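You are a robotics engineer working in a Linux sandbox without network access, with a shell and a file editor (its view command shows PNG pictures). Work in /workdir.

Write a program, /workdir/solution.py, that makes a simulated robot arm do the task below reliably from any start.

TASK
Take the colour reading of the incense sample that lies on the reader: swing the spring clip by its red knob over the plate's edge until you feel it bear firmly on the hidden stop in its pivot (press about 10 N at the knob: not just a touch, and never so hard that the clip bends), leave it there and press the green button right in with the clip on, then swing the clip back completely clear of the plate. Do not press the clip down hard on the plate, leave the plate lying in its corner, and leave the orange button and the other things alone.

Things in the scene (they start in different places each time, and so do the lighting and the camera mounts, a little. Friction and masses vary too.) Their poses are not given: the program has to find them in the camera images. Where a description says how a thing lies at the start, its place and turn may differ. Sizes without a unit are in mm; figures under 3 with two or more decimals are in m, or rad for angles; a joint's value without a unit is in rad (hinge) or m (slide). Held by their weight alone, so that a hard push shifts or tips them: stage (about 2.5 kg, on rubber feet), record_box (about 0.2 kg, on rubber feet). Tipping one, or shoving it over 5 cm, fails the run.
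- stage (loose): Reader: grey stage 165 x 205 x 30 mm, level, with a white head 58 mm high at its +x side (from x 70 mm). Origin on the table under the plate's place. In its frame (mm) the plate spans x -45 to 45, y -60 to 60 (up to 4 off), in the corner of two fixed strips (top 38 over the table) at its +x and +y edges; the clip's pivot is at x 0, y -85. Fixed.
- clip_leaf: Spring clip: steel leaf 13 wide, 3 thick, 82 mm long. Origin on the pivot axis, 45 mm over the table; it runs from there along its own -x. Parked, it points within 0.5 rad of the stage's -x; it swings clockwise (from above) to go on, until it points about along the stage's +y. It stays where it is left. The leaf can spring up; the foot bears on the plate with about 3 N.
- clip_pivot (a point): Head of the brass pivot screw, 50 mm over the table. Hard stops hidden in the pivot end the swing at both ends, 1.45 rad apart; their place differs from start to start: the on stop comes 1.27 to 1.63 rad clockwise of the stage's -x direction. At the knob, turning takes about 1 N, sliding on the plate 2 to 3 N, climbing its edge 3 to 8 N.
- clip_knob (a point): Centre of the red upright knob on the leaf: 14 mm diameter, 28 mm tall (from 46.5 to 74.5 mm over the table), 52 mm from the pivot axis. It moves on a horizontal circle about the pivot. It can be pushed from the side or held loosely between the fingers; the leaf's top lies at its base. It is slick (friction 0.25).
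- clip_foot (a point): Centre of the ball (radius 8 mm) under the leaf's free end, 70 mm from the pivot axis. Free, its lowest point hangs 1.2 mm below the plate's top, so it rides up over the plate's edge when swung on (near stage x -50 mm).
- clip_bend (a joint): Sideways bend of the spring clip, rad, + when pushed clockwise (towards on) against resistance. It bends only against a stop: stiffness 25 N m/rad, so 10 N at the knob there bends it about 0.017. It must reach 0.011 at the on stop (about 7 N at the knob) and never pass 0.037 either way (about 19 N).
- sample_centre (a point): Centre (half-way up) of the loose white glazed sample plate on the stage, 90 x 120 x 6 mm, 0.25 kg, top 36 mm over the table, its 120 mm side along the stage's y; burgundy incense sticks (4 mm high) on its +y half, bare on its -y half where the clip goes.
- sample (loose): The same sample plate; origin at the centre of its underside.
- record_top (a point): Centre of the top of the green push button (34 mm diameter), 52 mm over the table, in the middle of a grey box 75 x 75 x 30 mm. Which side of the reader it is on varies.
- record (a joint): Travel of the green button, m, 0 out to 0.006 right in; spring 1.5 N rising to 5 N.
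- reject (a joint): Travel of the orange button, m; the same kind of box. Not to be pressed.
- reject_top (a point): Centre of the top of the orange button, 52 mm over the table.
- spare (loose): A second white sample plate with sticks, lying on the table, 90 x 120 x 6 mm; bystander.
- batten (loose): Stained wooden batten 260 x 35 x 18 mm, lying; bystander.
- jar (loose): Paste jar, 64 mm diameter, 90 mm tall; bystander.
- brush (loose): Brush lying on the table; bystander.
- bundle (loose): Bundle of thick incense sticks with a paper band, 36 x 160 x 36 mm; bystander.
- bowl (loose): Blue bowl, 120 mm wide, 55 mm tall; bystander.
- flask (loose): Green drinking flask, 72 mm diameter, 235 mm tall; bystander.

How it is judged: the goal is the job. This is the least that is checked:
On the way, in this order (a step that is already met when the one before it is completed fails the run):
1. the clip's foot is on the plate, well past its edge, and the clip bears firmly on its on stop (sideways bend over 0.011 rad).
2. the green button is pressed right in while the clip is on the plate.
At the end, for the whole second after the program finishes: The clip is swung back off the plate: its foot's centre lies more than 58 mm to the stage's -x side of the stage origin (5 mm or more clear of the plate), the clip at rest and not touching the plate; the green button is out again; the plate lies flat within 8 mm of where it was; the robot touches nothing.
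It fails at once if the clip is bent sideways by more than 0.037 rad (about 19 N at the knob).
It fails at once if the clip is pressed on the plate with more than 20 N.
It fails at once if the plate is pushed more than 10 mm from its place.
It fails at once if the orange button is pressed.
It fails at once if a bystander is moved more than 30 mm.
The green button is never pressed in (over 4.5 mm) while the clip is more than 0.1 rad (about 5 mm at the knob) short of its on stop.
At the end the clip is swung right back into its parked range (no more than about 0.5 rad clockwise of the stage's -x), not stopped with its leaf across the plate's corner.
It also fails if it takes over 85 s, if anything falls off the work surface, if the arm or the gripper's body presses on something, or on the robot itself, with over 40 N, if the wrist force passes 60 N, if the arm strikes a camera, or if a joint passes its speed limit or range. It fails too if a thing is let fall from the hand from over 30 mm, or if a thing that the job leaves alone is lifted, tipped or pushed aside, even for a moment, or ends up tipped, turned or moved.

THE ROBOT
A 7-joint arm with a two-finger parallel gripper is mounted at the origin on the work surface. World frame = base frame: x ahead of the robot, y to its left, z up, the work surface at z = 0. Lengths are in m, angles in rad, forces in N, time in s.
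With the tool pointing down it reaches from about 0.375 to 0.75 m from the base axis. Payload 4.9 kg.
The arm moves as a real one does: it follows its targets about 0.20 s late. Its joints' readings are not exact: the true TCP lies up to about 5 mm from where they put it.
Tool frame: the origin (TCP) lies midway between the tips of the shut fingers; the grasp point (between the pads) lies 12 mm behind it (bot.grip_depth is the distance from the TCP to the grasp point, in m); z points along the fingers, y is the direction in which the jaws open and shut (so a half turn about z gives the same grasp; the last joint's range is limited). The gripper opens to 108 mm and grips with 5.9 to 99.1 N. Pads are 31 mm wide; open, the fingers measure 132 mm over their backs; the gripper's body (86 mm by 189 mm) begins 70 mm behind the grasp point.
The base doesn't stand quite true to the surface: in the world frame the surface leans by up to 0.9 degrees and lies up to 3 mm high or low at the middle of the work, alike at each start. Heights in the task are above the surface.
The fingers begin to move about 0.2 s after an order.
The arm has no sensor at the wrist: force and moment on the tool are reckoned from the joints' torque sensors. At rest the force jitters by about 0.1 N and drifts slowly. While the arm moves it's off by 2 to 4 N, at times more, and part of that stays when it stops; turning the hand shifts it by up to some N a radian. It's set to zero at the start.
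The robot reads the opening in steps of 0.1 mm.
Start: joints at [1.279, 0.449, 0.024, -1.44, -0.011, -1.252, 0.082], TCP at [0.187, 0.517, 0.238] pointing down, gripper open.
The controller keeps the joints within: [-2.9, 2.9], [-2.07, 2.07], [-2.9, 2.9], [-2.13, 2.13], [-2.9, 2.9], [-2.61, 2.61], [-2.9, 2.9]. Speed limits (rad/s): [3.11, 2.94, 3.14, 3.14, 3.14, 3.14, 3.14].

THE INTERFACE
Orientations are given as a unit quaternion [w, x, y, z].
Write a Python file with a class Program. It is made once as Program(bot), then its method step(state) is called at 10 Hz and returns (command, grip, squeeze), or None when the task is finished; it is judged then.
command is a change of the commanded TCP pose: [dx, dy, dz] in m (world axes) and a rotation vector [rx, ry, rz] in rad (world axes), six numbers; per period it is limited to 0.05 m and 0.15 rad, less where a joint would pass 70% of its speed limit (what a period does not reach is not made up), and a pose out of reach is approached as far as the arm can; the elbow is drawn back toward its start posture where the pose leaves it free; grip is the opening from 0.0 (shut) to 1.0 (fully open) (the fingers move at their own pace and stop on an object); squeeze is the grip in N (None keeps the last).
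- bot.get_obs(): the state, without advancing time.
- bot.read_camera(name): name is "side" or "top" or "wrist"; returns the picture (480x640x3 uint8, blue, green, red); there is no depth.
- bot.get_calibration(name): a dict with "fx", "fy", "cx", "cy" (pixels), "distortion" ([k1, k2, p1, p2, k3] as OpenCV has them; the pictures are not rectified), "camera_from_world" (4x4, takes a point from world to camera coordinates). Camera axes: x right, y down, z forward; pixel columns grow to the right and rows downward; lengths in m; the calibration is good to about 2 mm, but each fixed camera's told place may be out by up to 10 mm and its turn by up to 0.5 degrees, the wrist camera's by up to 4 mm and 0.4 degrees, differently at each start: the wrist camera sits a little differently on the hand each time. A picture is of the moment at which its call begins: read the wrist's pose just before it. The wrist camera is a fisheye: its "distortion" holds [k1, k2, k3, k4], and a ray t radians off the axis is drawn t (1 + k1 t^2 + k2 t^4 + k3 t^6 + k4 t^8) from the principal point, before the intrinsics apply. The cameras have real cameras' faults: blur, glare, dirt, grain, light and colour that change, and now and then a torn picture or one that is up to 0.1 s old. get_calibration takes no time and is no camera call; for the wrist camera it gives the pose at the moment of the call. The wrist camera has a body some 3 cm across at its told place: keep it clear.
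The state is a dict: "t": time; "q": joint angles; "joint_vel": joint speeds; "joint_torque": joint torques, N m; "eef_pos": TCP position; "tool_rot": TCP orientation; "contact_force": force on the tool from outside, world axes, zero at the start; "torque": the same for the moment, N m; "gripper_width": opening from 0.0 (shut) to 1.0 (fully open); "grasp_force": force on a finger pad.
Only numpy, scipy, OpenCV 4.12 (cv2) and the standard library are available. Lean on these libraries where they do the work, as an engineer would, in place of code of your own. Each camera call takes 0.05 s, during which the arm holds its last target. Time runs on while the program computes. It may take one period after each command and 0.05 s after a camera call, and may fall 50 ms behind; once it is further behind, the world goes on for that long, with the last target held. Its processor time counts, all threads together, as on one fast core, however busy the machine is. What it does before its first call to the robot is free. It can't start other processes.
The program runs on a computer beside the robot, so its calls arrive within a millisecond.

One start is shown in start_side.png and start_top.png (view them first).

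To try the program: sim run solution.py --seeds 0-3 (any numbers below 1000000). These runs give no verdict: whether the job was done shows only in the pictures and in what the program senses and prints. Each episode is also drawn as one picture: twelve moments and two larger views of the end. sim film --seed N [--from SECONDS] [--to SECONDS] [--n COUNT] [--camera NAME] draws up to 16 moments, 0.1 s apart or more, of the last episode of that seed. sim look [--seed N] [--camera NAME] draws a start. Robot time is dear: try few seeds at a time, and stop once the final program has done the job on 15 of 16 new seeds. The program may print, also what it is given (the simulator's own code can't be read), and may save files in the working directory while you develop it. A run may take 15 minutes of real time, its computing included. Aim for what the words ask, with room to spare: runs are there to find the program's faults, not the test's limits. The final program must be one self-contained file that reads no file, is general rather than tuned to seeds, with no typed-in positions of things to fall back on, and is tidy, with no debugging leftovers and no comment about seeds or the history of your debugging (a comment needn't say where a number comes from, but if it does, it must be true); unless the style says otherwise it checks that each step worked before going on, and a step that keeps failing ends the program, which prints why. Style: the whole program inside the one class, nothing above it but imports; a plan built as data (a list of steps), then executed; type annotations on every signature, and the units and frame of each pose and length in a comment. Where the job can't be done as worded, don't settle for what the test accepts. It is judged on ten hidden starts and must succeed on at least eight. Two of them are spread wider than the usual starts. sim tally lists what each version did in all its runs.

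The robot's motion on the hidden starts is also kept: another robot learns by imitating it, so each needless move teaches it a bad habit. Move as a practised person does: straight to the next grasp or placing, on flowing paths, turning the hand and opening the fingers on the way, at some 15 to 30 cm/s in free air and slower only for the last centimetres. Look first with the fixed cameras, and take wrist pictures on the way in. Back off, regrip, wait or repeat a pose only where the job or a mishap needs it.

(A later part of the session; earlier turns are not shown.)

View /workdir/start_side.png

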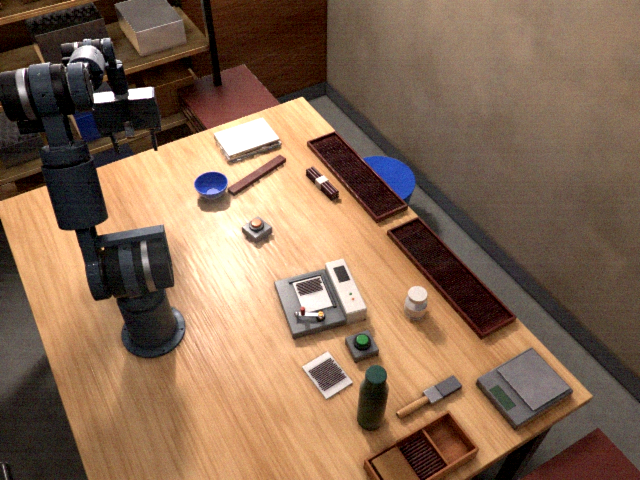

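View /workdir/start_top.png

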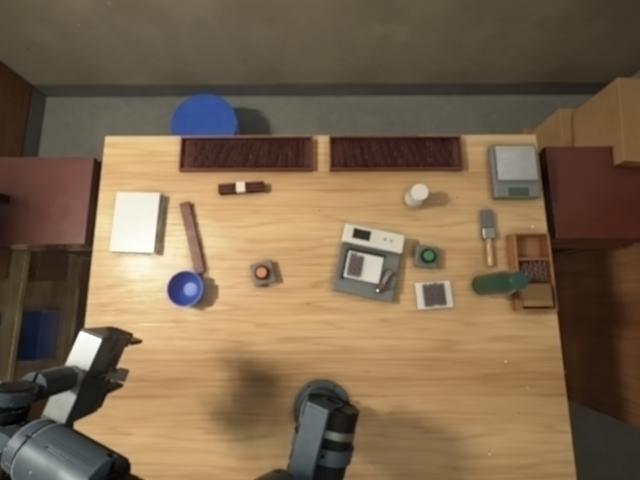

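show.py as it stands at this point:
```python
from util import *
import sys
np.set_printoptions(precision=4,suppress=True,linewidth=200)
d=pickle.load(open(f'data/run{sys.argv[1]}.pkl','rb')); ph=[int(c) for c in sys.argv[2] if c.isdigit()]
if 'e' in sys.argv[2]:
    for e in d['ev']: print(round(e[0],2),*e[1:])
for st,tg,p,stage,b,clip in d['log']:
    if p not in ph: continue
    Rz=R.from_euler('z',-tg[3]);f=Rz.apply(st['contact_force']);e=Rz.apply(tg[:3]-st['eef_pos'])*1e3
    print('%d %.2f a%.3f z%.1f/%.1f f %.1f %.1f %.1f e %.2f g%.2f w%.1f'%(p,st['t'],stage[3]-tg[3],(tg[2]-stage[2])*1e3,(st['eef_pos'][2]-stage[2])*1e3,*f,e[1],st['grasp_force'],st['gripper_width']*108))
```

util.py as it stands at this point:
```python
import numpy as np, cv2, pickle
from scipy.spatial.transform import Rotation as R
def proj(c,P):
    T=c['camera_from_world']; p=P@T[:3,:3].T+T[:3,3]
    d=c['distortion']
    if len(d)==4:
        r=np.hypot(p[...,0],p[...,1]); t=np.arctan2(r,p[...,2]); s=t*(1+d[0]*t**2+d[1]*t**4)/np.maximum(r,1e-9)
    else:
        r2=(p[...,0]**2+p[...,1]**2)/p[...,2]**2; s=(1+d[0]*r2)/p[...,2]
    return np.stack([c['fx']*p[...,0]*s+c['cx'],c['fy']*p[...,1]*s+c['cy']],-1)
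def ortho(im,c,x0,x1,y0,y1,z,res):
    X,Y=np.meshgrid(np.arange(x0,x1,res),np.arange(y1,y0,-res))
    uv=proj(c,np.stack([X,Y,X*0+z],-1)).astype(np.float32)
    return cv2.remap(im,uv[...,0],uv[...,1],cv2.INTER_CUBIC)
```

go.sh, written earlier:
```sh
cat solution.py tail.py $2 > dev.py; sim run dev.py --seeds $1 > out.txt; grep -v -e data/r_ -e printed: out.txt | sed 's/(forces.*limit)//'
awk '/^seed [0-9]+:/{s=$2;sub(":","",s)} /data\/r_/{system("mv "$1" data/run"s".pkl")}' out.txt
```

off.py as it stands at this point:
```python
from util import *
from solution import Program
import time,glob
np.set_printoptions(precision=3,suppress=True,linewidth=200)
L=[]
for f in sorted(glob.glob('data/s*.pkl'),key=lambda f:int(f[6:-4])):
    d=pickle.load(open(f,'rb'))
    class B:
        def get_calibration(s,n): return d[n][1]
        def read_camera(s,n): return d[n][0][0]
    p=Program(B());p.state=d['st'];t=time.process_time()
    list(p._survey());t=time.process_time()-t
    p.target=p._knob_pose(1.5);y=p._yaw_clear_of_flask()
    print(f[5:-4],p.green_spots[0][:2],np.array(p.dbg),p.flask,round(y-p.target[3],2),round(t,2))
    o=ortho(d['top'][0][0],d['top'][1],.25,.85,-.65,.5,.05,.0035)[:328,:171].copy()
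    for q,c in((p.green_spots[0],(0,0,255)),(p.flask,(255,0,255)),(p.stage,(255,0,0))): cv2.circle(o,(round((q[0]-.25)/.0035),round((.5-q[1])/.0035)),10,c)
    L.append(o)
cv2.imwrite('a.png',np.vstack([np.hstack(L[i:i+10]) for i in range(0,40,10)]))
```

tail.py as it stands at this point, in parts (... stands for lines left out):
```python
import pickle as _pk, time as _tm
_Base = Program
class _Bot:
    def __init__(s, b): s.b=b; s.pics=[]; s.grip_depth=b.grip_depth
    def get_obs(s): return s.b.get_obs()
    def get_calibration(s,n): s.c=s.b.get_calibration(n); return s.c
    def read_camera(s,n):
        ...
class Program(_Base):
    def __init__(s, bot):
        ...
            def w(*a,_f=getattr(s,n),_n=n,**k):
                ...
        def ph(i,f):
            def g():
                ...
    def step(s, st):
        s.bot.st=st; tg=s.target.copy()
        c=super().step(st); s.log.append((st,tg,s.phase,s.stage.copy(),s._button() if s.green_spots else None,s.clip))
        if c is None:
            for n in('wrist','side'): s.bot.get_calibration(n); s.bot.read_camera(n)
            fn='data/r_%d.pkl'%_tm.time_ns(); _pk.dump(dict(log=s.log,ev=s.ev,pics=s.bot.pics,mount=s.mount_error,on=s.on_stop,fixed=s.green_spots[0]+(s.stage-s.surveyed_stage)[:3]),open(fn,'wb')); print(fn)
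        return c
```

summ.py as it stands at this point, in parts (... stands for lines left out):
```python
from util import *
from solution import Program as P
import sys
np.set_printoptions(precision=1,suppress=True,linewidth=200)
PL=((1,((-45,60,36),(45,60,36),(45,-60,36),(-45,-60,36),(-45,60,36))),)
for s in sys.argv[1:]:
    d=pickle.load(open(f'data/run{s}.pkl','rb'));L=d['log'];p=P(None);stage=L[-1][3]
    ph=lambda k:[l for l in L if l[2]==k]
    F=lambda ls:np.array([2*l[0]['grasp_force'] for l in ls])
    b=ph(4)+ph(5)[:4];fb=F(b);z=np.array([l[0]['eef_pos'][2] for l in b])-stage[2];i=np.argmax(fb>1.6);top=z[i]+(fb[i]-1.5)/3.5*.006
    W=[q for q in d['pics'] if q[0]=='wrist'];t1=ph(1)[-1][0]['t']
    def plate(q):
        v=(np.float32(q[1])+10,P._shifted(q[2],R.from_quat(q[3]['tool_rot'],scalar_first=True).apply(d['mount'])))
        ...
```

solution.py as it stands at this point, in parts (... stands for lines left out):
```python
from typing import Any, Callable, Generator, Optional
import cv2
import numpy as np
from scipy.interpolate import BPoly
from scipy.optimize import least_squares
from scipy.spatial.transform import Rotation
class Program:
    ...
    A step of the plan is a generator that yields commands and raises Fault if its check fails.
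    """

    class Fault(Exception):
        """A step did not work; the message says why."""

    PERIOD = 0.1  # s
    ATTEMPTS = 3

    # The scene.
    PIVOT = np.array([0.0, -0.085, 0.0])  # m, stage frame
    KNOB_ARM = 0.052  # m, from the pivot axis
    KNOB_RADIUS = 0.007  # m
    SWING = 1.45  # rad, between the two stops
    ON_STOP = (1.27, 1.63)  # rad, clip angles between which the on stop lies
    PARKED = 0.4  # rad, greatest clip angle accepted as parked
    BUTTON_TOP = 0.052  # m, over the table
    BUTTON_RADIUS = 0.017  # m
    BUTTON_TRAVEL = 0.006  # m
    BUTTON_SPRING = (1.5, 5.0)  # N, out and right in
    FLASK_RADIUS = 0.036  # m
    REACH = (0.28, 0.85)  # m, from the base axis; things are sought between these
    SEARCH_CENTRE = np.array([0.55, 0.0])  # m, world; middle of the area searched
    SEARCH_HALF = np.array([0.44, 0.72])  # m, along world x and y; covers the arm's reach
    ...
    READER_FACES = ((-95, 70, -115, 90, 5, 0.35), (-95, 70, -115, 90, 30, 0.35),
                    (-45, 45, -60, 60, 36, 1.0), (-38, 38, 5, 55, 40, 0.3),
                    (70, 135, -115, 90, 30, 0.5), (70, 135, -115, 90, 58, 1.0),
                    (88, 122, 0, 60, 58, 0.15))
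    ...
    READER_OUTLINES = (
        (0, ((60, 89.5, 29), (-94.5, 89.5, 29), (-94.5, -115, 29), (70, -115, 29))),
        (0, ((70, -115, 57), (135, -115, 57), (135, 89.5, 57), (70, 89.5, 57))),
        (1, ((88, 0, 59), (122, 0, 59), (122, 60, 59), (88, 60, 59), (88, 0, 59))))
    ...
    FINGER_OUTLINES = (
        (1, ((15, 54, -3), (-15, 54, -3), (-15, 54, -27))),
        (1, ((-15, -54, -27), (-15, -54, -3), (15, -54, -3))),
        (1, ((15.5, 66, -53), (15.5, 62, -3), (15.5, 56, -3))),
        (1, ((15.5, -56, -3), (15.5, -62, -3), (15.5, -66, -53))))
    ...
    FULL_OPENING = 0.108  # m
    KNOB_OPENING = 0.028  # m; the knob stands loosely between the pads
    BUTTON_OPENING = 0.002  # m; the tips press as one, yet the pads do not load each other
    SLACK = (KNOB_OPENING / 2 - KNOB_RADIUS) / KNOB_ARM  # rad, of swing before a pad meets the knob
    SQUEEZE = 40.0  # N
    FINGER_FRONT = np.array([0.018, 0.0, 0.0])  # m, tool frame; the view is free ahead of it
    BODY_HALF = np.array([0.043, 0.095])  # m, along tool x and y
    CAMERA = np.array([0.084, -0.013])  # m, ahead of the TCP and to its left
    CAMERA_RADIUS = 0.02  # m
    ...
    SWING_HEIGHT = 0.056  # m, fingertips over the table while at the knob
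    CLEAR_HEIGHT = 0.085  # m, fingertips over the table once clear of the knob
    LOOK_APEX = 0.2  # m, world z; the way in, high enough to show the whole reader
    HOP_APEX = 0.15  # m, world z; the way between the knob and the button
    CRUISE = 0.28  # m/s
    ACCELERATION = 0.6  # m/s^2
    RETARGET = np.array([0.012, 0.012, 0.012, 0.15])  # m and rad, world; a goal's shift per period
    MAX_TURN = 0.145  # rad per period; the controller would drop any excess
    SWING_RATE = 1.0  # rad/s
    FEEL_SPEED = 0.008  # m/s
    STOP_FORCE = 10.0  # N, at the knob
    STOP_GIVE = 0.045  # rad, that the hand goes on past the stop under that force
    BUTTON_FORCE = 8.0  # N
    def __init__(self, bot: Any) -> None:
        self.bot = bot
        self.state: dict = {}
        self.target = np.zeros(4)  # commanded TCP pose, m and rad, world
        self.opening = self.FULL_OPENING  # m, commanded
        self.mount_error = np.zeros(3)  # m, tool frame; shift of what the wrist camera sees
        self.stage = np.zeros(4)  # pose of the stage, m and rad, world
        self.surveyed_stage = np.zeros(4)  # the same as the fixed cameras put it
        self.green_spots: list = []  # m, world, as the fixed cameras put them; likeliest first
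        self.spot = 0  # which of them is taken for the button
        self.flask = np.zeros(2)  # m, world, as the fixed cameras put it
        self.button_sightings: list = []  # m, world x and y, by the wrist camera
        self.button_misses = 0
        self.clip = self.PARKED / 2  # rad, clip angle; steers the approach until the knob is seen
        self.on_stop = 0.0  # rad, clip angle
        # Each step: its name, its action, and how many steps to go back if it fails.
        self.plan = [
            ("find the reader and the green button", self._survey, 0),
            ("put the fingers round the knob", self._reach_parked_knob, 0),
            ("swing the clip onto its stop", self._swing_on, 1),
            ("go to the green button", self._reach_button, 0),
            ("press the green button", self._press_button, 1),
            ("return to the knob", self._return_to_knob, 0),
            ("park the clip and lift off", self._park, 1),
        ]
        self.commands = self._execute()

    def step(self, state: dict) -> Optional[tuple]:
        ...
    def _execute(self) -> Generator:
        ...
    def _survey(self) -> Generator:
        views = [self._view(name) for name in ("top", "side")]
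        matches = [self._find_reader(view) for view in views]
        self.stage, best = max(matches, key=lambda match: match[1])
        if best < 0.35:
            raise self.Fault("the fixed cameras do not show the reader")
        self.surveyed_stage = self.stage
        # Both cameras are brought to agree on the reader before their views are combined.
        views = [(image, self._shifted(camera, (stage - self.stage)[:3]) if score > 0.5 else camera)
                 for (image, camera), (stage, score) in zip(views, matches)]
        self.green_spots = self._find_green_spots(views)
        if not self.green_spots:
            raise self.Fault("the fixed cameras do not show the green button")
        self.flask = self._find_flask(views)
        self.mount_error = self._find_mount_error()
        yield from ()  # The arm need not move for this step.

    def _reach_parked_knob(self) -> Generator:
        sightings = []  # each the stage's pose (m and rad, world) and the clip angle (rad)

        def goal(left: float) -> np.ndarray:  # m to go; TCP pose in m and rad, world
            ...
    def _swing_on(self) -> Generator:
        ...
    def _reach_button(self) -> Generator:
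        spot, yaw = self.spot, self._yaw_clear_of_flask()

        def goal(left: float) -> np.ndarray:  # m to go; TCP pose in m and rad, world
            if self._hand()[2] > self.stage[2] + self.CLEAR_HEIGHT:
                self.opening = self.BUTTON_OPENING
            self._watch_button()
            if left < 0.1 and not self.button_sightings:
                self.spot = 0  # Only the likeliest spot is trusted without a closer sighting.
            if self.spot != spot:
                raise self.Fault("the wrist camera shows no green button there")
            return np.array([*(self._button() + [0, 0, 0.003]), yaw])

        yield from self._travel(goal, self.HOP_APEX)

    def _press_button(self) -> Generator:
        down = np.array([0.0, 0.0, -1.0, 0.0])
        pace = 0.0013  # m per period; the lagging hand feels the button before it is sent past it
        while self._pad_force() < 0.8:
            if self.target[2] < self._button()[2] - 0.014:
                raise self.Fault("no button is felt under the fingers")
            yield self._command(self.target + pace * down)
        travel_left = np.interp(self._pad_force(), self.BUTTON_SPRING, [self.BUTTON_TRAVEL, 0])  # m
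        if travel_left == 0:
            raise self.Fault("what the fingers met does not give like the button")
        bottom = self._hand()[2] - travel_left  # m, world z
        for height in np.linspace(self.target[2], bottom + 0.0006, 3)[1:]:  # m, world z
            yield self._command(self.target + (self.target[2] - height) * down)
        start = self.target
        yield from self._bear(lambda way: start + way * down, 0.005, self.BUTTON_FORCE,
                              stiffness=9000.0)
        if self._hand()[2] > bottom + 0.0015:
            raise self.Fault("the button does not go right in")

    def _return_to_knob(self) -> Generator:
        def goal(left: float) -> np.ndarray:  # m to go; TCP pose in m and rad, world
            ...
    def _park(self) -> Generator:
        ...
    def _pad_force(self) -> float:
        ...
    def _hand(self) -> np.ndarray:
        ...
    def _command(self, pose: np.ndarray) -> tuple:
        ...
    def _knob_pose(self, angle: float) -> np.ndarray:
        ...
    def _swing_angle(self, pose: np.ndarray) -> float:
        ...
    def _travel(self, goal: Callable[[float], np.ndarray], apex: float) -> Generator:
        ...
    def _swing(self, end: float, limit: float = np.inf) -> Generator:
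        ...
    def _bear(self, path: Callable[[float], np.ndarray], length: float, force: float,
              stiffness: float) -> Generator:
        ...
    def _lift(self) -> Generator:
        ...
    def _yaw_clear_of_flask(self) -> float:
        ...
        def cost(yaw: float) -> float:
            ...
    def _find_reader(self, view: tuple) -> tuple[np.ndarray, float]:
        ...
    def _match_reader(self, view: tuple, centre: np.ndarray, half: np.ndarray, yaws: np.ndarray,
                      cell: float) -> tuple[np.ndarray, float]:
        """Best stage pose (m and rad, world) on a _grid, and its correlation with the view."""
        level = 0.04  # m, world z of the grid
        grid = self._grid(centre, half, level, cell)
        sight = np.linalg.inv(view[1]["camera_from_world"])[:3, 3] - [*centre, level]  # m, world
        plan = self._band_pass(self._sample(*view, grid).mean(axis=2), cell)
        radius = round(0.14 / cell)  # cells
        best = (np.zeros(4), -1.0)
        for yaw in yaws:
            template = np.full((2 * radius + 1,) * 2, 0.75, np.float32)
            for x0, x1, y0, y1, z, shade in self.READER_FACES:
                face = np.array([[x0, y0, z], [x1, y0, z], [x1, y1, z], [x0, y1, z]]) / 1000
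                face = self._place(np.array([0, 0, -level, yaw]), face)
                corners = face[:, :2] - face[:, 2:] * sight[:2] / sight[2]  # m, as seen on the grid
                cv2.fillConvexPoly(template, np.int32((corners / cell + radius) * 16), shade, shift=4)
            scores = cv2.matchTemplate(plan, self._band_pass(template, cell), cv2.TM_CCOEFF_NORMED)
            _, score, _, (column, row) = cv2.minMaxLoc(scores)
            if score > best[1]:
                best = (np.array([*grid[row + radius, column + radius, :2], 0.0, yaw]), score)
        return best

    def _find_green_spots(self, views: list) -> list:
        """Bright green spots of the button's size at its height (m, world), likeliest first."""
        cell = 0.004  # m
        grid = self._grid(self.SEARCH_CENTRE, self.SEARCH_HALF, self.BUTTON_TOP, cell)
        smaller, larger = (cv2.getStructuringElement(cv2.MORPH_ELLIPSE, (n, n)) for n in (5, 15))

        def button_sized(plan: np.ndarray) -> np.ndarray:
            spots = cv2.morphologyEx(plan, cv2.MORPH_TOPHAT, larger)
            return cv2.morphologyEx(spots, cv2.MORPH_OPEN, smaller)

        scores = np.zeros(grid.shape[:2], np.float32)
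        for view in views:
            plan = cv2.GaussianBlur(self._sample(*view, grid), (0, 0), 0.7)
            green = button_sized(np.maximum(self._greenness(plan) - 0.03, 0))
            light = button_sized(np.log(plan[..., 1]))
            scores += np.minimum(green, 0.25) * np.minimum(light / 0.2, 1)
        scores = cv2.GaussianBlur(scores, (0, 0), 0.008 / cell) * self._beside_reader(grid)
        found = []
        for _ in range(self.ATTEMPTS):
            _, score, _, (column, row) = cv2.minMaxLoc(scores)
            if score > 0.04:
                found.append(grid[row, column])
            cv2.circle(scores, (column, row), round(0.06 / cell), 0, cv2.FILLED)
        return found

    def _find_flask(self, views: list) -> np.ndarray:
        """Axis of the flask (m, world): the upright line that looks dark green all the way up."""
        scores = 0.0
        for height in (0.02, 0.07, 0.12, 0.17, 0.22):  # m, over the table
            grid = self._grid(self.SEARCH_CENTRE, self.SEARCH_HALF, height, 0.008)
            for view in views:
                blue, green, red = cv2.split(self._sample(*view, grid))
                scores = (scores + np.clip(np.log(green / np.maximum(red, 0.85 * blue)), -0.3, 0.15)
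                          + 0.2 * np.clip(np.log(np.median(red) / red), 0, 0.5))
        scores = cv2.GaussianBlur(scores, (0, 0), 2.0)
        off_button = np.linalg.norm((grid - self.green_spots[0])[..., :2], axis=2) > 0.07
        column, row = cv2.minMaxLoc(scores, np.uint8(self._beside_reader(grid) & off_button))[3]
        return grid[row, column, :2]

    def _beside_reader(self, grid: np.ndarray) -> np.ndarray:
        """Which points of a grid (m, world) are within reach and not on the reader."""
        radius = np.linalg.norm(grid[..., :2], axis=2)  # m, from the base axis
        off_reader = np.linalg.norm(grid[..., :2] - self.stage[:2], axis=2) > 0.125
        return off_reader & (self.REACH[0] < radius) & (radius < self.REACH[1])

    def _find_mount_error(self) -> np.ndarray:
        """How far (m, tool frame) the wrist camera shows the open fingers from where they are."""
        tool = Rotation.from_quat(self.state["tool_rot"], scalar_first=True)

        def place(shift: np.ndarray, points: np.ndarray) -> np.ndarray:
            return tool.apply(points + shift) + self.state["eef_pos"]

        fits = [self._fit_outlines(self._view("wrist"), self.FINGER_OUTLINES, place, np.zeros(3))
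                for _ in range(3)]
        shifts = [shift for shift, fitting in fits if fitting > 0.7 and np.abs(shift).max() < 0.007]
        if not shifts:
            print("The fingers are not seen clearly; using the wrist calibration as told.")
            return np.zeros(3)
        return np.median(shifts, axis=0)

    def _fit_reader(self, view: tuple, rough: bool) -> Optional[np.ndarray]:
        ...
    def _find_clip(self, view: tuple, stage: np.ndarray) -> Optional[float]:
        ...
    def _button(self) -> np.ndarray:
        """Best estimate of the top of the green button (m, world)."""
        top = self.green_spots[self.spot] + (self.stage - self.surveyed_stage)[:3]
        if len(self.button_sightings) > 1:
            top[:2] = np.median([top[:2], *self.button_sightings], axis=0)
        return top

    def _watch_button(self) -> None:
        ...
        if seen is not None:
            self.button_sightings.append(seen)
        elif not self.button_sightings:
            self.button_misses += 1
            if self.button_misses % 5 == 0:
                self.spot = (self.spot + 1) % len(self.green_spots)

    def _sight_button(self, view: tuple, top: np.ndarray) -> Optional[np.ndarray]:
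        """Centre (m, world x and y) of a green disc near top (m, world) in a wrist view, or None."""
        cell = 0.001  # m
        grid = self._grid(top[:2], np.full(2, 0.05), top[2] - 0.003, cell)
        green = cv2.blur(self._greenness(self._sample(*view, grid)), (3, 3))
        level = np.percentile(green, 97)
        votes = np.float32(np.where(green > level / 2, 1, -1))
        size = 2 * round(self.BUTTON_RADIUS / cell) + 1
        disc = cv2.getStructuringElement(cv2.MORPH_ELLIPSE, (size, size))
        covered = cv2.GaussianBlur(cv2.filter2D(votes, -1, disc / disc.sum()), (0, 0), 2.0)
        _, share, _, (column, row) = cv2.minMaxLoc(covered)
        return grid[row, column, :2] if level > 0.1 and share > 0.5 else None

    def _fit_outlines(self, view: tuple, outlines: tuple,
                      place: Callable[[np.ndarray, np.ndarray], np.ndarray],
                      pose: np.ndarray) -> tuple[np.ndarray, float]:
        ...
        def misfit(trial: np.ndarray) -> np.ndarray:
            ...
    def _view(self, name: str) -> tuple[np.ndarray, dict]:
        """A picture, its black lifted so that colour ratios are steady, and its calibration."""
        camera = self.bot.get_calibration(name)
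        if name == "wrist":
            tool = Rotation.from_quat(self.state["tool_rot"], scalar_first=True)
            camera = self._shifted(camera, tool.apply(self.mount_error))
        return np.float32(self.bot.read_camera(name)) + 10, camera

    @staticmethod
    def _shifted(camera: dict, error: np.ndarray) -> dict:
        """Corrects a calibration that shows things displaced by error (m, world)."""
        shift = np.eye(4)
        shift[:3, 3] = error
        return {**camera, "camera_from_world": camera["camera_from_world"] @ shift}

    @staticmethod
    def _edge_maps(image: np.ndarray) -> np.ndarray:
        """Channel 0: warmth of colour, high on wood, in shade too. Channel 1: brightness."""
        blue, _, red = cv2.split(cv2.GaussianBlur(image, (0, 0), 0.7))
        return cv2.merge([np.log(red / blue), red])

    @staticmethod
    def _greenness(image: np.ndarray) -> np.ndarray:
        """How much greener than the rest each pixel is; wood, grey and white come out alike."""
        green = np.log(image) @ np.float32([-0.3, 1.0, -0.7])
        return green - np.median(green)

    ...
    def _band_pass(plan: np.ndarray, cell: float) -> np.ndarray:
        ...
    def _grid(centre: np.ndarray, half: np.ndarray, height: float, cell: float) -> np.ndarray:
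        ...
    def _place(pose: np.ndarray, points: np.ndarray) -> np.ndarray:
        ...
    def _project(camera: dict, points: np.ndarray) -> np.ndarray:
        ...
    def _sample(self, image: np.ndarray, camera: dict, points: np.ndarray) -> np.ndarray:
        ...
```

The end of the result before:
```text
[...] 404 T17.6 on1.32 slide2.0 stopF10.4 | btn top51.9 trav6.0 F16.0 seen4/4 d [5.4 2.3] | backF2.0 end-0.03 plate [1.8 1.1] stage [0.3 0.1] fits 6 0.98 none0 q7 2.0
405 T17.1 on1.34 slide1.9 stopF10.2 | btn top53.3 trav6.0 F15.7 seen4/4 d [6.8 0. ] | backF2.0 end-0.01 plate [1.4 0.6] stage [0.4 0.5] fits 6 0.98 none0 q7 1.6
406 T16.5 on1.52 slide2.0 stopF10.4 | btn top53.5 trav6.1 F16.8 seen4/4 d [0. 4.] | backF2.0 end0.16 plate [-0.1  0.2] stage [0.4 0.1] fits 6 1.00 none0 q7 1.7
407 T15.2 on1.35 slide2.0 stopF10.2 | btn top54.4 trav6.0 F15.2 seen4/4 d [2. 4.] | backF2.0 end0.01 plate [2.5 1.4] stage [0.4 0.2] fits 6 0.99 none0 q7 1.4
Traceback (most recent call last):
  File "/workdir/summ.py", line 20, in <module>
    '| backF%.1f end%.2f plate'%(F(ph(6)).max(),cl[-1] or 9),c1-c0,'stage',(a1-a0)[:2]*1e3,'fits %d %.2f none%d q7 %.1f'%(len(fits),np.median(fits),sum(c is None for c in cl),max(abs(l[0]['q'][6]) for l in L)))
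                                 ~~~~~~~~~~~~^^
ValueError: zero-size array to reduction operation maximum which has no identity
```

```bash
cd /workdir; python3 show.py 401 e | grep -v -e outl -e clip; python3 - <<'E'
from util import *
d=pickle.load(open('data/run401.pkl','rb'));P=d['pics']
T=[e[0] for e in d['ev'] if e[1]=='_sight_button']
W=[p[1] for p in P if p[3]['t'] in T and p[0]=='wrist']
F=[p[1] for p in P if 2.5<p[3]['t']<4]
cv2.imwrite('a.png',np.vstack([np.hstack([P[0][1],P[1][1],P[2][1]]),np.hstack([F[0],(W or F)[0],(W or F)[-1]])]))
E
```

View /workdir/a.png

```text
0.0 _match_reader (array([0.494, 0.104, 0.   , 0.24 ]), 0.6556882858276367)
0.0 _match_reader (array([0.496, 0.102, 0.   , 0.24 ]), 0.6967565417289734)
0.0 _match_reader (array([0.494, 0.112, 0.   , 0.24 ]), 0.3445971608161926)
0.0 _match_reader (array([0.492, 0.114, 0.   , 0.16 ]), 0.41370365023612976)
0.0 _find_green_spots [array([ 0.466, -0.46 ,  0.052]), array([0.482, 0.38 , 0.052])]
0.0 _find_flask [ 0.406 -0.528]
2.47 _match_reader (array([0.504, 0.098, 0.   , 0.24 ]), 0.7044549584388733)
2.62 _match_reader (array([0.4997, 0.101 , 0.    , 0.196 ]), 0.7095904350280762)
2.77 _match_reader (array([0.5038, 0.101 , 0.    , 0.1976]), 0.6945445537567139)
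8.32 _yaw_clear_of_flask 0.8195579171439231
13.72 _yaw_clear_of_flask 0.8194843205975995
17.02 _yaw_clear_of_flask 0.8194803514870581
```

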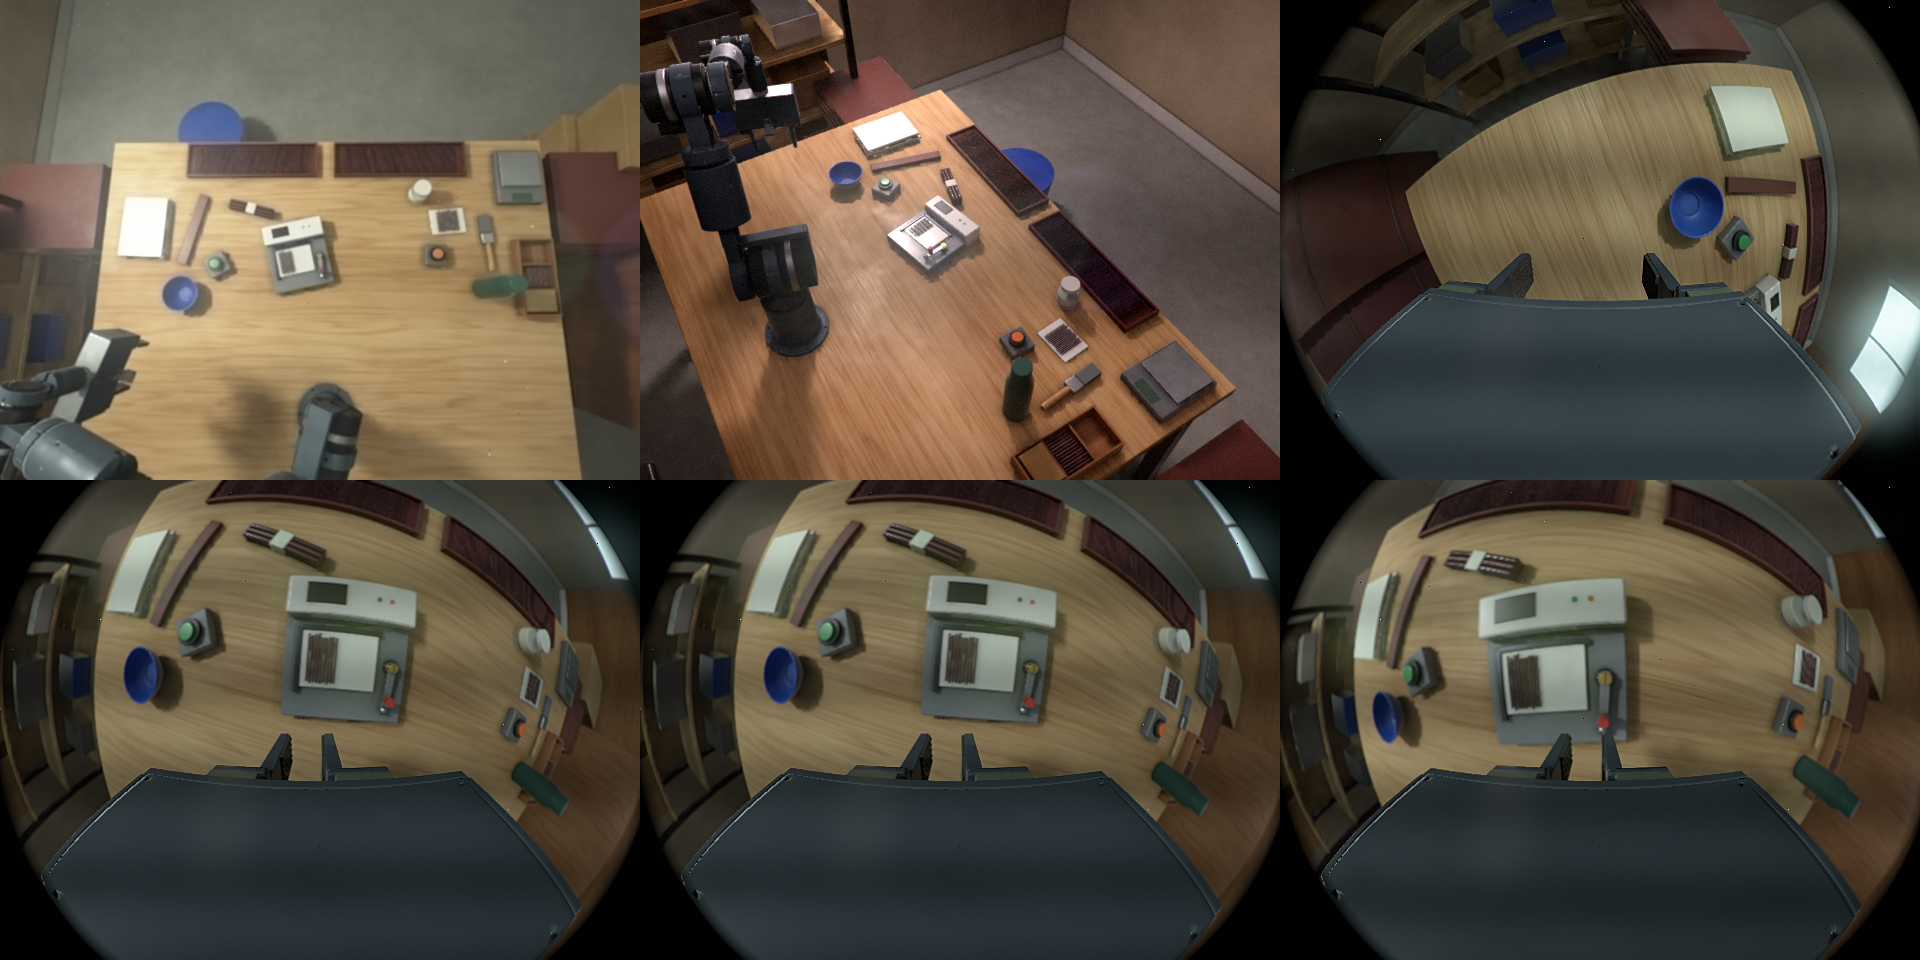

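```bash
cd /workdir; cp solution.py prev.py; cat > edit.py <<'E'
s=open('solution.py').read()
def rep(a,b):
    global s
    assert a in s,a; s=s.replace(a,b)
def between(a,b,new):
    global s
    i=s.index(a); j=s.index(b,i); s=s[:i]+new+s[j:]
between("        self.green_spots: list","        self.clip = self.PARKED",'''        self.flask = np.zeros(2)  # m, world, as the fixed cameras put it
        # Where the button may be, likeliest first. Each has its "top" (m, world, as surveyed), the
        # wrist camera's "sightings" of it (m, world x and y) and a count of "misses".
        self.spots: list = []
''')
between("        self.green_spots = self._find","        yield from ()",'''        self.flask = self._find_flask(views)
        wrist_views = [self._view("wrist") for _ in range(3)]
        self.spots = [{"top": top, "sightings": [], "misses": 0}
                      for top in self._find_green_spots(views, wrist_views[0])]
        if not self.spots:
            raise self.Fault("no camera shows the green button")
        self.mount_error = self._find_mount_error(wrist_views)
''')
rep("def _find_mount_error(self)","def _find_mount_error(self, views: list)")
rep('''self._fit_outlines(self._view("wrist"), self.FINGER_OUTLINES, place, np.zeros(3))
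                for _ in range(3)]''','''self._fit_outlines(view, self.FINGER_OUTLINES, place, np.zeros(3)) for view in views]''')
rep("spot, yaw = self.spot, self","spot, yaw = self.spots[0], self")
between("            if left < 0.1 and not self.button_s","                raise self.Fault(\"the wrist camera shows no green",'''            if self.spots[0] is not spot:
''')
rep('''                raise self.Fault("no button is felt''','''                self.spots[0].update(sightings=[], misses=self.LOOKS)
                self._rank_spots()
                raise self.Fault("no button is felt''')
rep("    ATTEMPTS = 3\n","    ATTEMPTS = 3\n    LOOKS = 4  # wrist pictures that settle whether a green spot is the button\n")
rep("def _find_green_spots(self, views: list)","def _find_green_spots(self, fixed_views: list, wrist_view: tuple)")
rep('''        for view in views:
            plan = cv2.GaussianBlur(self._sample''','''        for view in (*fixed_views, wrist_view):
            seen = self._past_flask(view[1], grid)
            if view is wrist_view:
                seen &= self._past_fingers(view[1], grid)
            plan = cv2.GaussianBlur(self._sample''')
rep('''            green = button_sized(np.maximum(self._greenness(plan) - 0.03, 0))
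''','''            green = self._greenness(plan)
            green = button_sized(np.maximum(green - np.median(green[seen]) - 0.03, 0))
''')
rep("scores += np.minimum(green, 0.25)","scores += seen * np.minimum(green, 0.25)")
between("        off_button =","        return grid[row, column, :2]\n\n    def _beside","        column, row = cv2.minMaxLoc(scores, np.uint8(self._beside_reader(grid)))[3]\n")
rep("    def _find_mount_error(",'''    def _past_flask(self, camera: dict, points: np.ndarray) -> np.ndarray:
        """Which points (m, world) the flask does not hide from a camera."""
        sight = self._eye(camera) - points  # m, world
        seen = np.ones(points.shape[:-1], bool)
        for height in np.linspace(0, self.FLASK_HEIGHT, 8):  # m, over the table
            crossing = points + sight * (height - points[..., 2:]) / sight[..., 2:]  # m, world
            seen &= np.linalg.norm(crossing[..., :2] - self.flask, axis=-1) > self.FLASK_RADIUS + 0.01
        return seen

    def _past_fingers(self, camera: dict, points: np.ndarray) -> np.ndarray:
        """Which points (m, world) lie ahead of the fingers in the wrist camera's picture."""
        front = self._project(camera, self._place(self._hand(), self.FINGER_FRONT))
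        return self._project(camera, points)[..., 1] < front[1]

    def _find_mount_error(''')
rep("    REACH =","    FLASK_HEIGHT = 0.235  # m\n    REACH =")
rep('np.linalg.inv(view[1]["camera_from_world"])[:3, 3]','self._eye(view[1])')
rep("    @staticmethod\n    def _shifted(",'''    @staticmethod
    def _eye(camera: dict) -> np.ndarray:
        """Where a camera is (m, world)."""
        return np.linalg.inv(camera["camera_from_world"])[:3, 3]

    @staticmethod
    def _shifted(''')
between("        top = self.green_spots[self.spot]","    def _sight_button",'''        spot = self.spots[0]
        top = spot["top"] + (self.stage - self.surveyed_stage)[:3]
        if len(spot["sightings"]) > 1:
            top[:2] = np.median([top[:2], *spot["sightings"]], axis=0)
        return top

    def _watch_button(self) -> None:
        """Looks at the green spots that the wrist camera is passing, until the button is certain."""
        if len(self.spots[0]["sightings"]) >= self.LOOKS:
            return
        camera, view = self.bot.get_calibration("wrist"), None
        for spot in self.spots:
            top = spot["top"] + (self.stage - self.surveyed_stage)[:3]  # m, world
            rim = self._place(np.array([*top, self._hand()[3]]), np.array([-0.03, 0, 0]))  # m, world
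            if self._past_fingers(camera, rim) and np.linalg.norm((top - self._eye(camera))[:2]) < 0.22:
                view = view or self._view("wrist")
                seen = self._sight_button(view, top)
                if seen is None:
                    spot["misses"] += 1
                else:
                    spot["sightings"].append(seen)
        self._rank_spots()

    def _rank_spots(self) -> None:
        """Puts a spot that is confirmed as the button first, and those refuted last."""
        self.spots.sort(key=lambda spot: -1 if len(spot["sightings"]) > 1
                        else spot["misses"] >= self.LOOKS)

''')
rep('''        return grid[row, column, :2] if level > 0.1 and share > 0.5 else None''','''        alone = np.count_nonzero(votes > 0) < 2 * disc.sum()
        return grid[row, column, :2] if level > 0.15 and share > 0.5 and alone else None''')
open('solution.py','w').write(s)
E
python3 edit.py; sed -i 's/if s.green_spots else/if s.spots else/; s/s.green_spots\[0\]/s.spots[0]["top"]/' tail.py
cat > off.py <<'E'
from util import *
from solution import Program
import prev,glob,time
np.set_printoptions(precision=3,suppress=True,linewidth=200)
n=0;TP=[];FP=[];LV=[]
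for f in sorted(glob.glob('data/s*.pkl')+glob.glob('data/run*.pkl')):
    d=pickle.load(open(f,'rb'));run=None
    if 'pics' in d:
        run=d;d={q[0]:([q[1]],q[2]) for q in run['pics'][:3]};d['st']=run['log'][0][0]
    class B:
        def get_calibration(s,n): return d[n][1]
        def read_camera(s,n): return d[n][0][0]
    p=Program(B());o=prev.Program(B());p.state=o.state=d['st'];t=time.process_time();list(p._survey());t=time.process_time()-t;list(o._survey());n+=1
    if np.linalg.norm(p.spots[0]['top']-o.green_spots[0])>.01 or np.linalg.norm(p.flask-o.flask)>.005: print(f,[s['top'] for s in p.spots],o.green_spots[0],p.flask,o.flask)
    if run:
        p.stage=run['log'][-1][3]
        for nm,im,c,st in run['pics'][5:-2]:
            p.state=st;c=p._shifted(c,R.from_quat(st['tool_rot'],scalar_first=True).apply(p.mount_error))
            for k,s in enumerate(p.spots):
                top=s['top']+(p.stage-p.surveyed_stage)[:3];rim=p._place(np.array([*top,p._hand()[3]]),np.array([-.03,0,0]))
                if p._past_fingers(c,rim) and np.linalg.norm((top-p._eye(c))[:2])<(.22 if k==0 else .35):
                    v=(np.float32(im)+10,c);(FP if k else TP).append(p._sight_button(v,top) is not None)
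                    LV.append((k,np.percentile(p._greenness(p._sample(*v,p._grid(top[:2],np.full(2,.05),top[2],.001))),97)))
LV=np.array(LV);print(n,'starts; cpu',round(t,2),'true',sum(TP),len(TP),'false',sum(FP),len(FP),np.percentile(LV[LV[:,0]==0,1],[0,5,50]),np.percentile(LV[LV[:,0]>0,1],[50,95,100]))
E
python3 off.py
```

```text
data/run401.pkl [array([0.486, 0.38 , 0.052])] [ 0.466 -0.46   0.052] [ 0.406 -0.528] [ 0.406 -0.528]
83 starts; cpu 0.34 true 239 241 false 0 224 [0.122 0.359 0.534] [0.057 0.124 0.231]
```

```bash
cd /workdir; cat > edit.py <<'E'
s=open('solution.py').read()
def rep(a,b):
    global s
    assert a in s,a; s=s.replace(a,b)
rep('''[{"top": top, "sightings": [], "misses": 0}
                      for top in self._find_green_spots(views, wrist_views[0])]''','''[{"rank": rank, "top": top, "sightings": [], "misses": 0}
                      for rank, top in enumerate(self._find_green_spots(views, wrist_views[0]))]''')
rep('''Each has its "top" (m, world, as surveyed), the
        # wrist camera's "sightings" of it (m, world x and y) and a count of "misses".''','''Each has its "rank" and "top" (m, world) from
        # the survey, the wrist camera's "sightings" of it (m, world x and y) and its "misses".''')
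rep('''        self.spots.sort(key=lambda spot: -1 if len(spot["sightings"]) > 1
                        else spot["misses"] >= self.LOOKS)''','''        self.spots.sort(key=lambda spot: (len(spot["sightings"]) < 2, spot["misses"] >= self.LOOKS,
                                          spot["rank"]))''')
rep('''            if self.spots[0] is not spot:
''','''            # Only the survey's first choice is landed on without a closer sighting.
            if left < 0.1 and spot["rank"] > 0 and not spot["sightings"]:
                self._refute_spot(spot)
            if self.spots[0] is not spot:
''')
rep('''                self.spots[0].update(sightings=[], misses=self.LOOKS)
                self._rank_spots()
''','''                self._refute_spot(self.spots[0])
''')
rep("    def _rank_spots(",'''    def _refute_spot(self, spot: dict) -> None:
        spot.update(sightings=[], misses=self.LOOKS)
        self._rank_spots()

    def _rank_spots(''')
open('solution.py','w').write(s)
E
python3 edit.py; bash go.sh 401 | grep -v drawn;  python3 summ.py 401; bash go.sh 500-507 | grep -v drawn; for s in $(seq 500 507); do python3 summ.py $s; done
```

```text
seed 401: ran (18.22 s, 0.27 s of it while the program computed)
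  peaks : {'wrist_N': 16.8, 'joint_speed': 0.32}
1 run
401 T16.8 on1.49 slide1.9 stopF10.4 | btn top52.3 trav6.0 F15.1 seen4/15 d [ 3.  -5.7] | backF1.9 end0.15 plate [0.6 0.3] stage [ 0.1 -0.1] fits 6 0.99 none0 q7 2.1
seed 500: ran (18.23 s, 0.28 s of it while the program computed)
  peaks : {'wrist_N': 15.7, 'joint_speed': 0.32}
seed 501: ran (17.04 s, 0.24 s of it while the program computed)
  peaks : {'wrist_N': 15.72, 'joint_speed': 0.31}
seed 502: ran (18.69 s, 0.29 s of it while the program computed)
  peaks : {'wrist_N': 12.25, 'joint_speed': 0.32}
seed 503: ran (19.17 s, 0.17 s of it while the program computed)
  peaks : {'wrist_N': 15.0, 'joint_speed': 0.31}
seed 504: ran (18.37 s, 0.17 s of it while the program computed)
  peaks : {'wrist_N': 11.62, 'joint_speed': 0.31}
seed 505: ran (18.32 s, 0.22 s of it while the program computed)
  peaks : {'wrist_N': 18.44, 'joint_speed': 0.31}
seed 506: ran (18.18 s, 0.23 s of it while the program computed)
  peaks : {'wrist_N': 18.5, 'joint_speed': 0.32}
seed 507: ran (18.82 s, 0.22 s of it while the program computed)
  peaks : {'wrist_N': 17.04, 'joint_speed': 0.32}
8 run
500 T16.8 on1.43 slide1.9 stopF10.8 | btn top53.3 trav6.0 F14.5 seen4/13 d [-2.  4.] | backF2.0 end0.06 plate [2.  0.6] stage [0.  0.2] fits 6 0.98 none0 q7 1.5
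501 T15.6 on1.36 slide2.1 stopF10.0 | btn top53.4 trav6.0 F15.2 seen4/16 d [0. 2.] | backF2.1 end0.01 plate [0.5 0.1] stage [0.7 0.2] fits 6 0.99 none0 q7 1.3
502 T17.2 on1.52 slide2.2 stopF11.1 | btn top50.3 trav6.0 F12.5 seen4/4 d [3.2 0.8] | backF2.2 end0.13 plate [0.  0.1] stage [0.5 0.2] fits 6 0.95 none0 q7 2.1
503 T17.7 on1.65 slide2.3 stopF11.0 | btn top52.6 trav5.9 F14.0 seen4/13 d [1. 1.] | backF2.2 end0.28 plate [-0.   0.1] stage [0.4 0.5] fits 5 0.91 none0 q7 1.7
504 T16.9 on1.57 slide2.0 stopF10.7 | btn top50.2 trav5.9 F11.7 seen4/16 d [6. 8.] | backF2.0 end0.23 plate [0.2 0.3] stage [0.3 0.1] fits 6 0.90 none0 q7 1.6
505 T16.9 on1.60 slide2.3 stopF10.8 | btn top52.3 trav6.0 F16.7 seen4/11 d [2. 5.] | backF2.2 end0.24 plate [0.8 0.5] stage [0.3 0.6] fits 5 0.99 none0 q7 1.4
506 T16.7 on1.48 slide2.2 stopF10.2 | btn top50.4 trav6.0 F18.2 seen4/6 d [5. 5.] | backF2.1 end0.12 plate [0.5 0.6] stage [0.9 1. ] fits 5 0.85 none0 q7 1.6
507 T17.4 on1.59 slide2.1 stopF10.6 | btn top53.0 trav6.0 F17.0 seen4/6 d [0. 8.] | backF2.0 end0.25 plate [3.4 2. ] stage [ 0. -0.] fits 6 0.99 none0 q7 1.5
```

```bash
cd /workdir; bash go.sh 508-514 | grep -v drawn; for s in $(seq 508 514); do python3 summ.py $s; done; sim run solution.py --seeds 515 | tee o2.txt; cp $(grep -o '/workdir/pics/.*png' o2.txt) b.png; python3 - <<'E'
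from util import *
import os
L=[]
for s in range(500,515):
    if not os.path.exists(f'data/run{s}.pkl'): L.append(L[0]*0); continue
    d=pickle.load(open(f'data/run{s}.pkl','rb'));o=cv2.resize(d['pics'][-2][1][80:300,150:370],None,fx=1.6,fy=1.6);cv2.putText(o,str(s),(5,20),0,.6,(0,0,255),2);L.append(o)
cv2.imwrite('a.png',np.vstack([np.hstack(L[i:i+5]) for i in(0,5,10)]))
import ast
for n in ast.walk(ast.parse(open('solution.py').read())):
    if isinstance(n,ast.FunctionDef) and (n.returns is None or any(a.annotation is None and a.arg!='self' for a in n.args.args)): print('unannotated',n.name)
E
grep -n -i -E 'seed|dbg|debug|open\(|green_spots\[' solution.py
```

View /workdir/a.png

View /workdir/b.png

```text
seed 508: ran (18.07 s, 0.28 s of it while the program computed)
  peaks : {'wrist_N': 18.11, 'joint_speed': 0.32}
seed 509: ran (17.5 s, 0.25 s of it while the program computed)
  peaks : {'wrist_N': 16.69, 'joint_speed': 0.32}
seed 510: ran (19.47 s, 0.27 s of it while the program computed)
  peaks : {'wrist_N': 11.24, 'joint_speed': 0.31}
seed 511: ran (18.9 s, 0.3 s of it while the program computed)
  peaks : {'wrist_N': 14.79, 'joint_speed': 0.32}
seed 512: ran (16.87 s, 0.12 s of it while the program computed)
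  peaks : {'wrist_N': 16.67, 'joint_speed': 0.31}
seed 513: ran (17.84 s, 0.24 s of it while the program computed)
  peaks : {'wrist_N': 14.83, 'joint_speed': 0.32}
seed 514: ran (18.38 s, 0.23 s of it while the program computed)
  peaks : {'wrist_N': 16.59, 'joint_speed': 0.32}
7 run
508 T16.6 on1.44 slide1.9 stopF10.0 | btn top53.0 trav6.1 F17.7 seen4/17 d [2. 5.] | backF2.0 end0.09 plate [2.6 1.4] stage [-0.   0.3] fits 5 1.00 none0 q7 1.7
509 T16.1 on1.35 slide1.9 stopF10.1 | btn top52.6 trav6.0 F16.7 seen4/13 d [ 1.6 -4. ] | backF2.0 end0.00 plate [0.3 0.1] stage [0.5 0.1] fits 6 1.00 none0 q7 2.0
510 T18.0 on1.43 slide2.0 stopF10.8 | btn top49.4 trav5.9 F10.4 seen4/13 d [5.1 3.1] | backF2.0 end0.11 plate [3.1 1.7] stage [-0.1  0.6] fits 5 0.98 none0 q7 2.3
511 T17.4 on1.62 slide1.8 stopF10.9 | btn top52.4 trav6.0 F14.0 seen4/19 d [ 0. -2.] | backF2.0 end0.25 plate [1.5 0.8] stage [0.1 0.4] fits 5 0.97 none0 q7 1.5
512 T15.4 on1.34 slide1.9 stopF10.4 | btn top52.7 trav6.0 F16.6 seen4/20 d [ 1. -1.] | backF2.0 end-0.01 plate [2.3 1.3] stage [0.2 0.6] fits 5 1.00 none0 q7 1.5
513 T16.4 on1.42 slide2.0 stopF10.6 | btn top52.4 trav6.0 F14.9 seen4/15 d [ 6.2 -2.3] | backF2.0 end0.08 plate [0.6 0.6] stage [0.1 0. ] fits 5 0.97 none0 q7 2.1
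514 T16.9 on1.49 slide2.2 stopF10.2 | btn top53.7 trav6.0 F16.0 seen4/19 d [ 3. -2.] | backF2.1 end0.15 plate [0.9 0.6] stage [ 0.5 -0.1] fits 6 0.98 none0 q7 1.5
seed 515: ran (20.06 s, 0.16 s of it while the program computed)
  peaks (forces smoothed over 0.04 s; joint_speed as a share of its limit): {'wrist_N': 16.7, 'joint_speed': 0.32}
seed 515 drawn, picture: /workdir/pics/film_113_515.png
1 run
```

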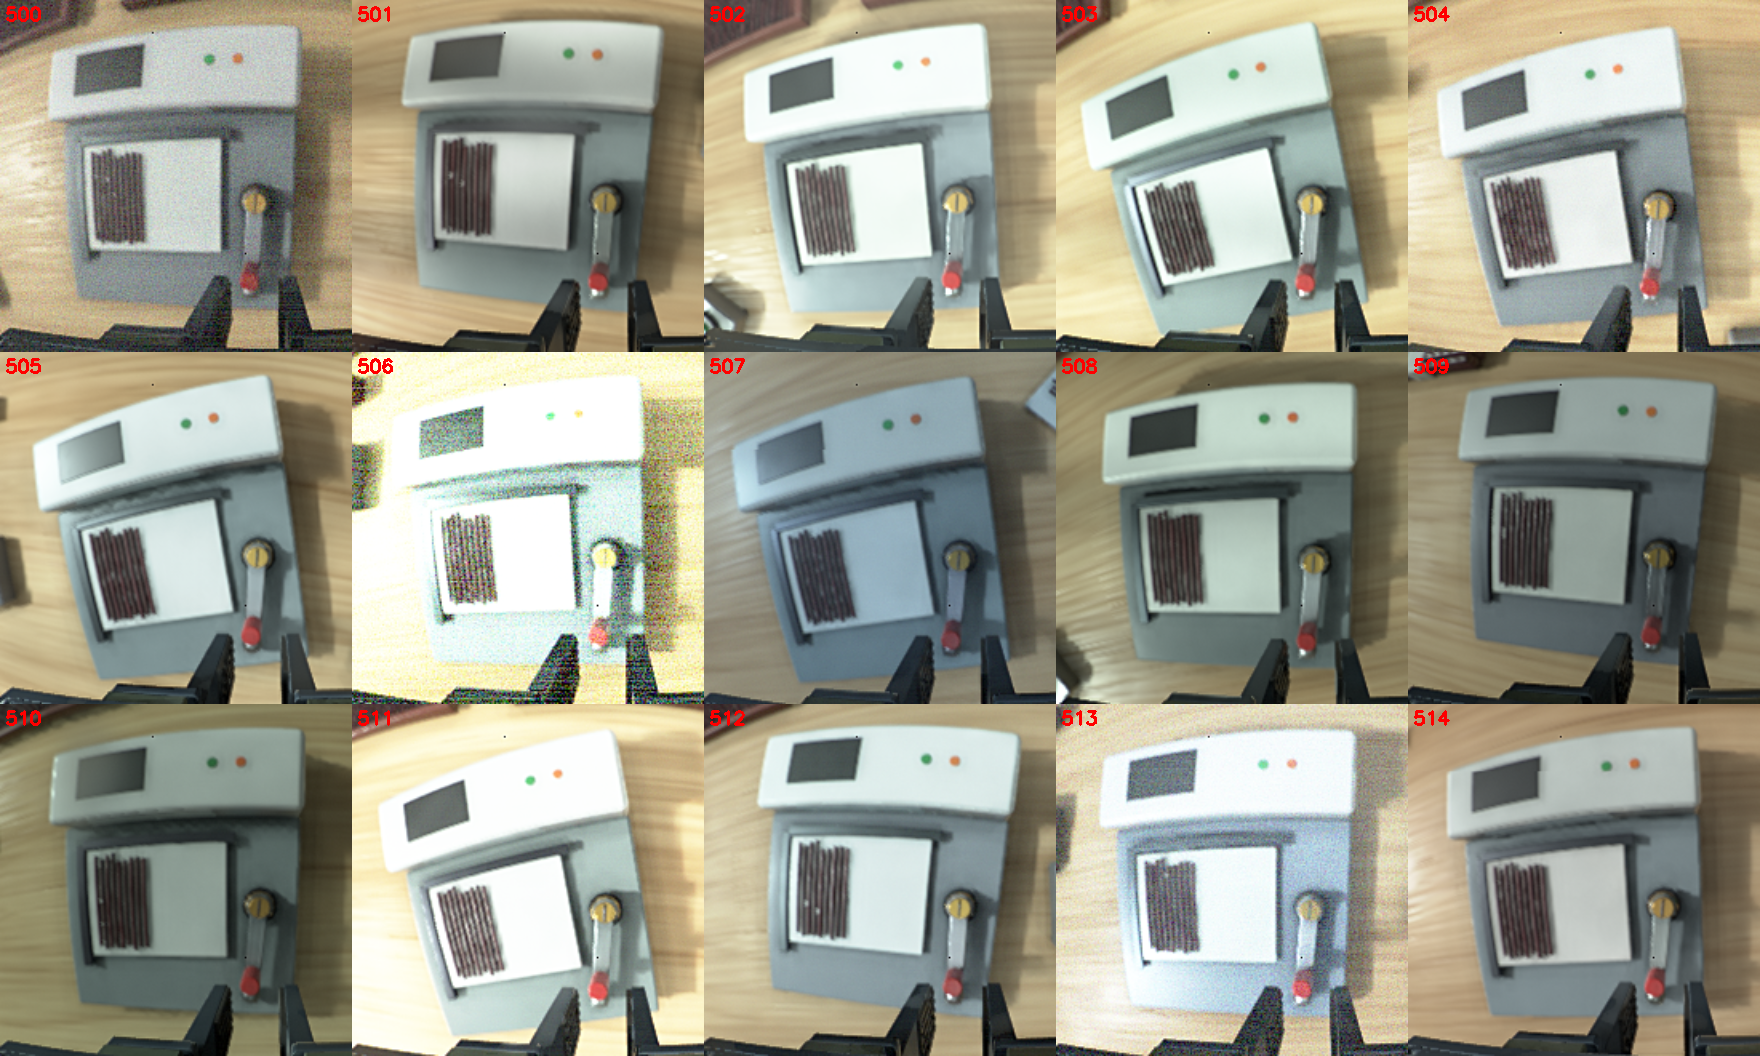

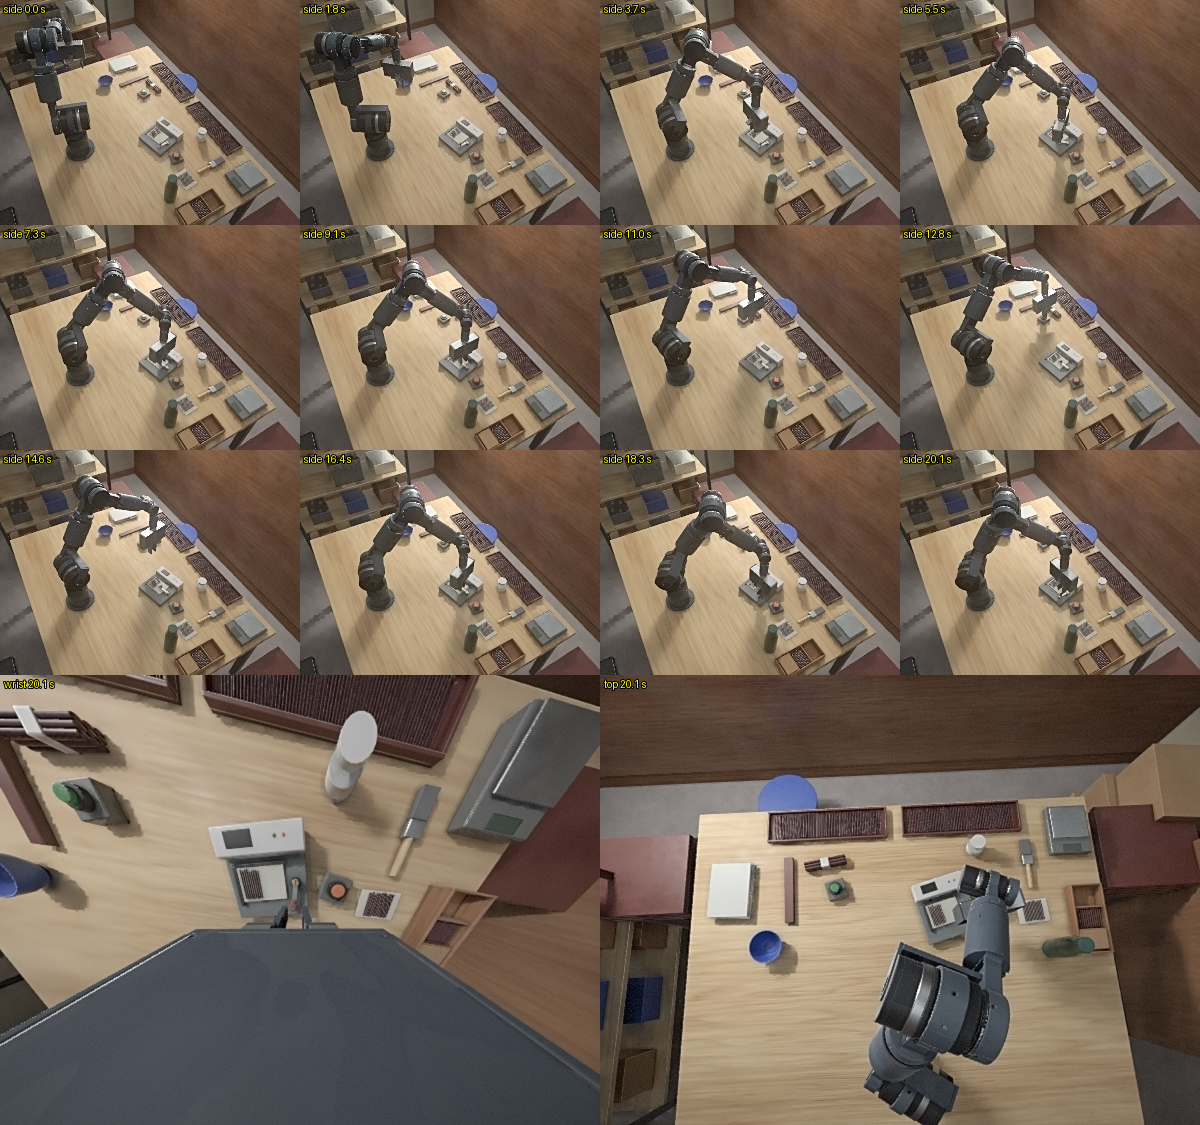

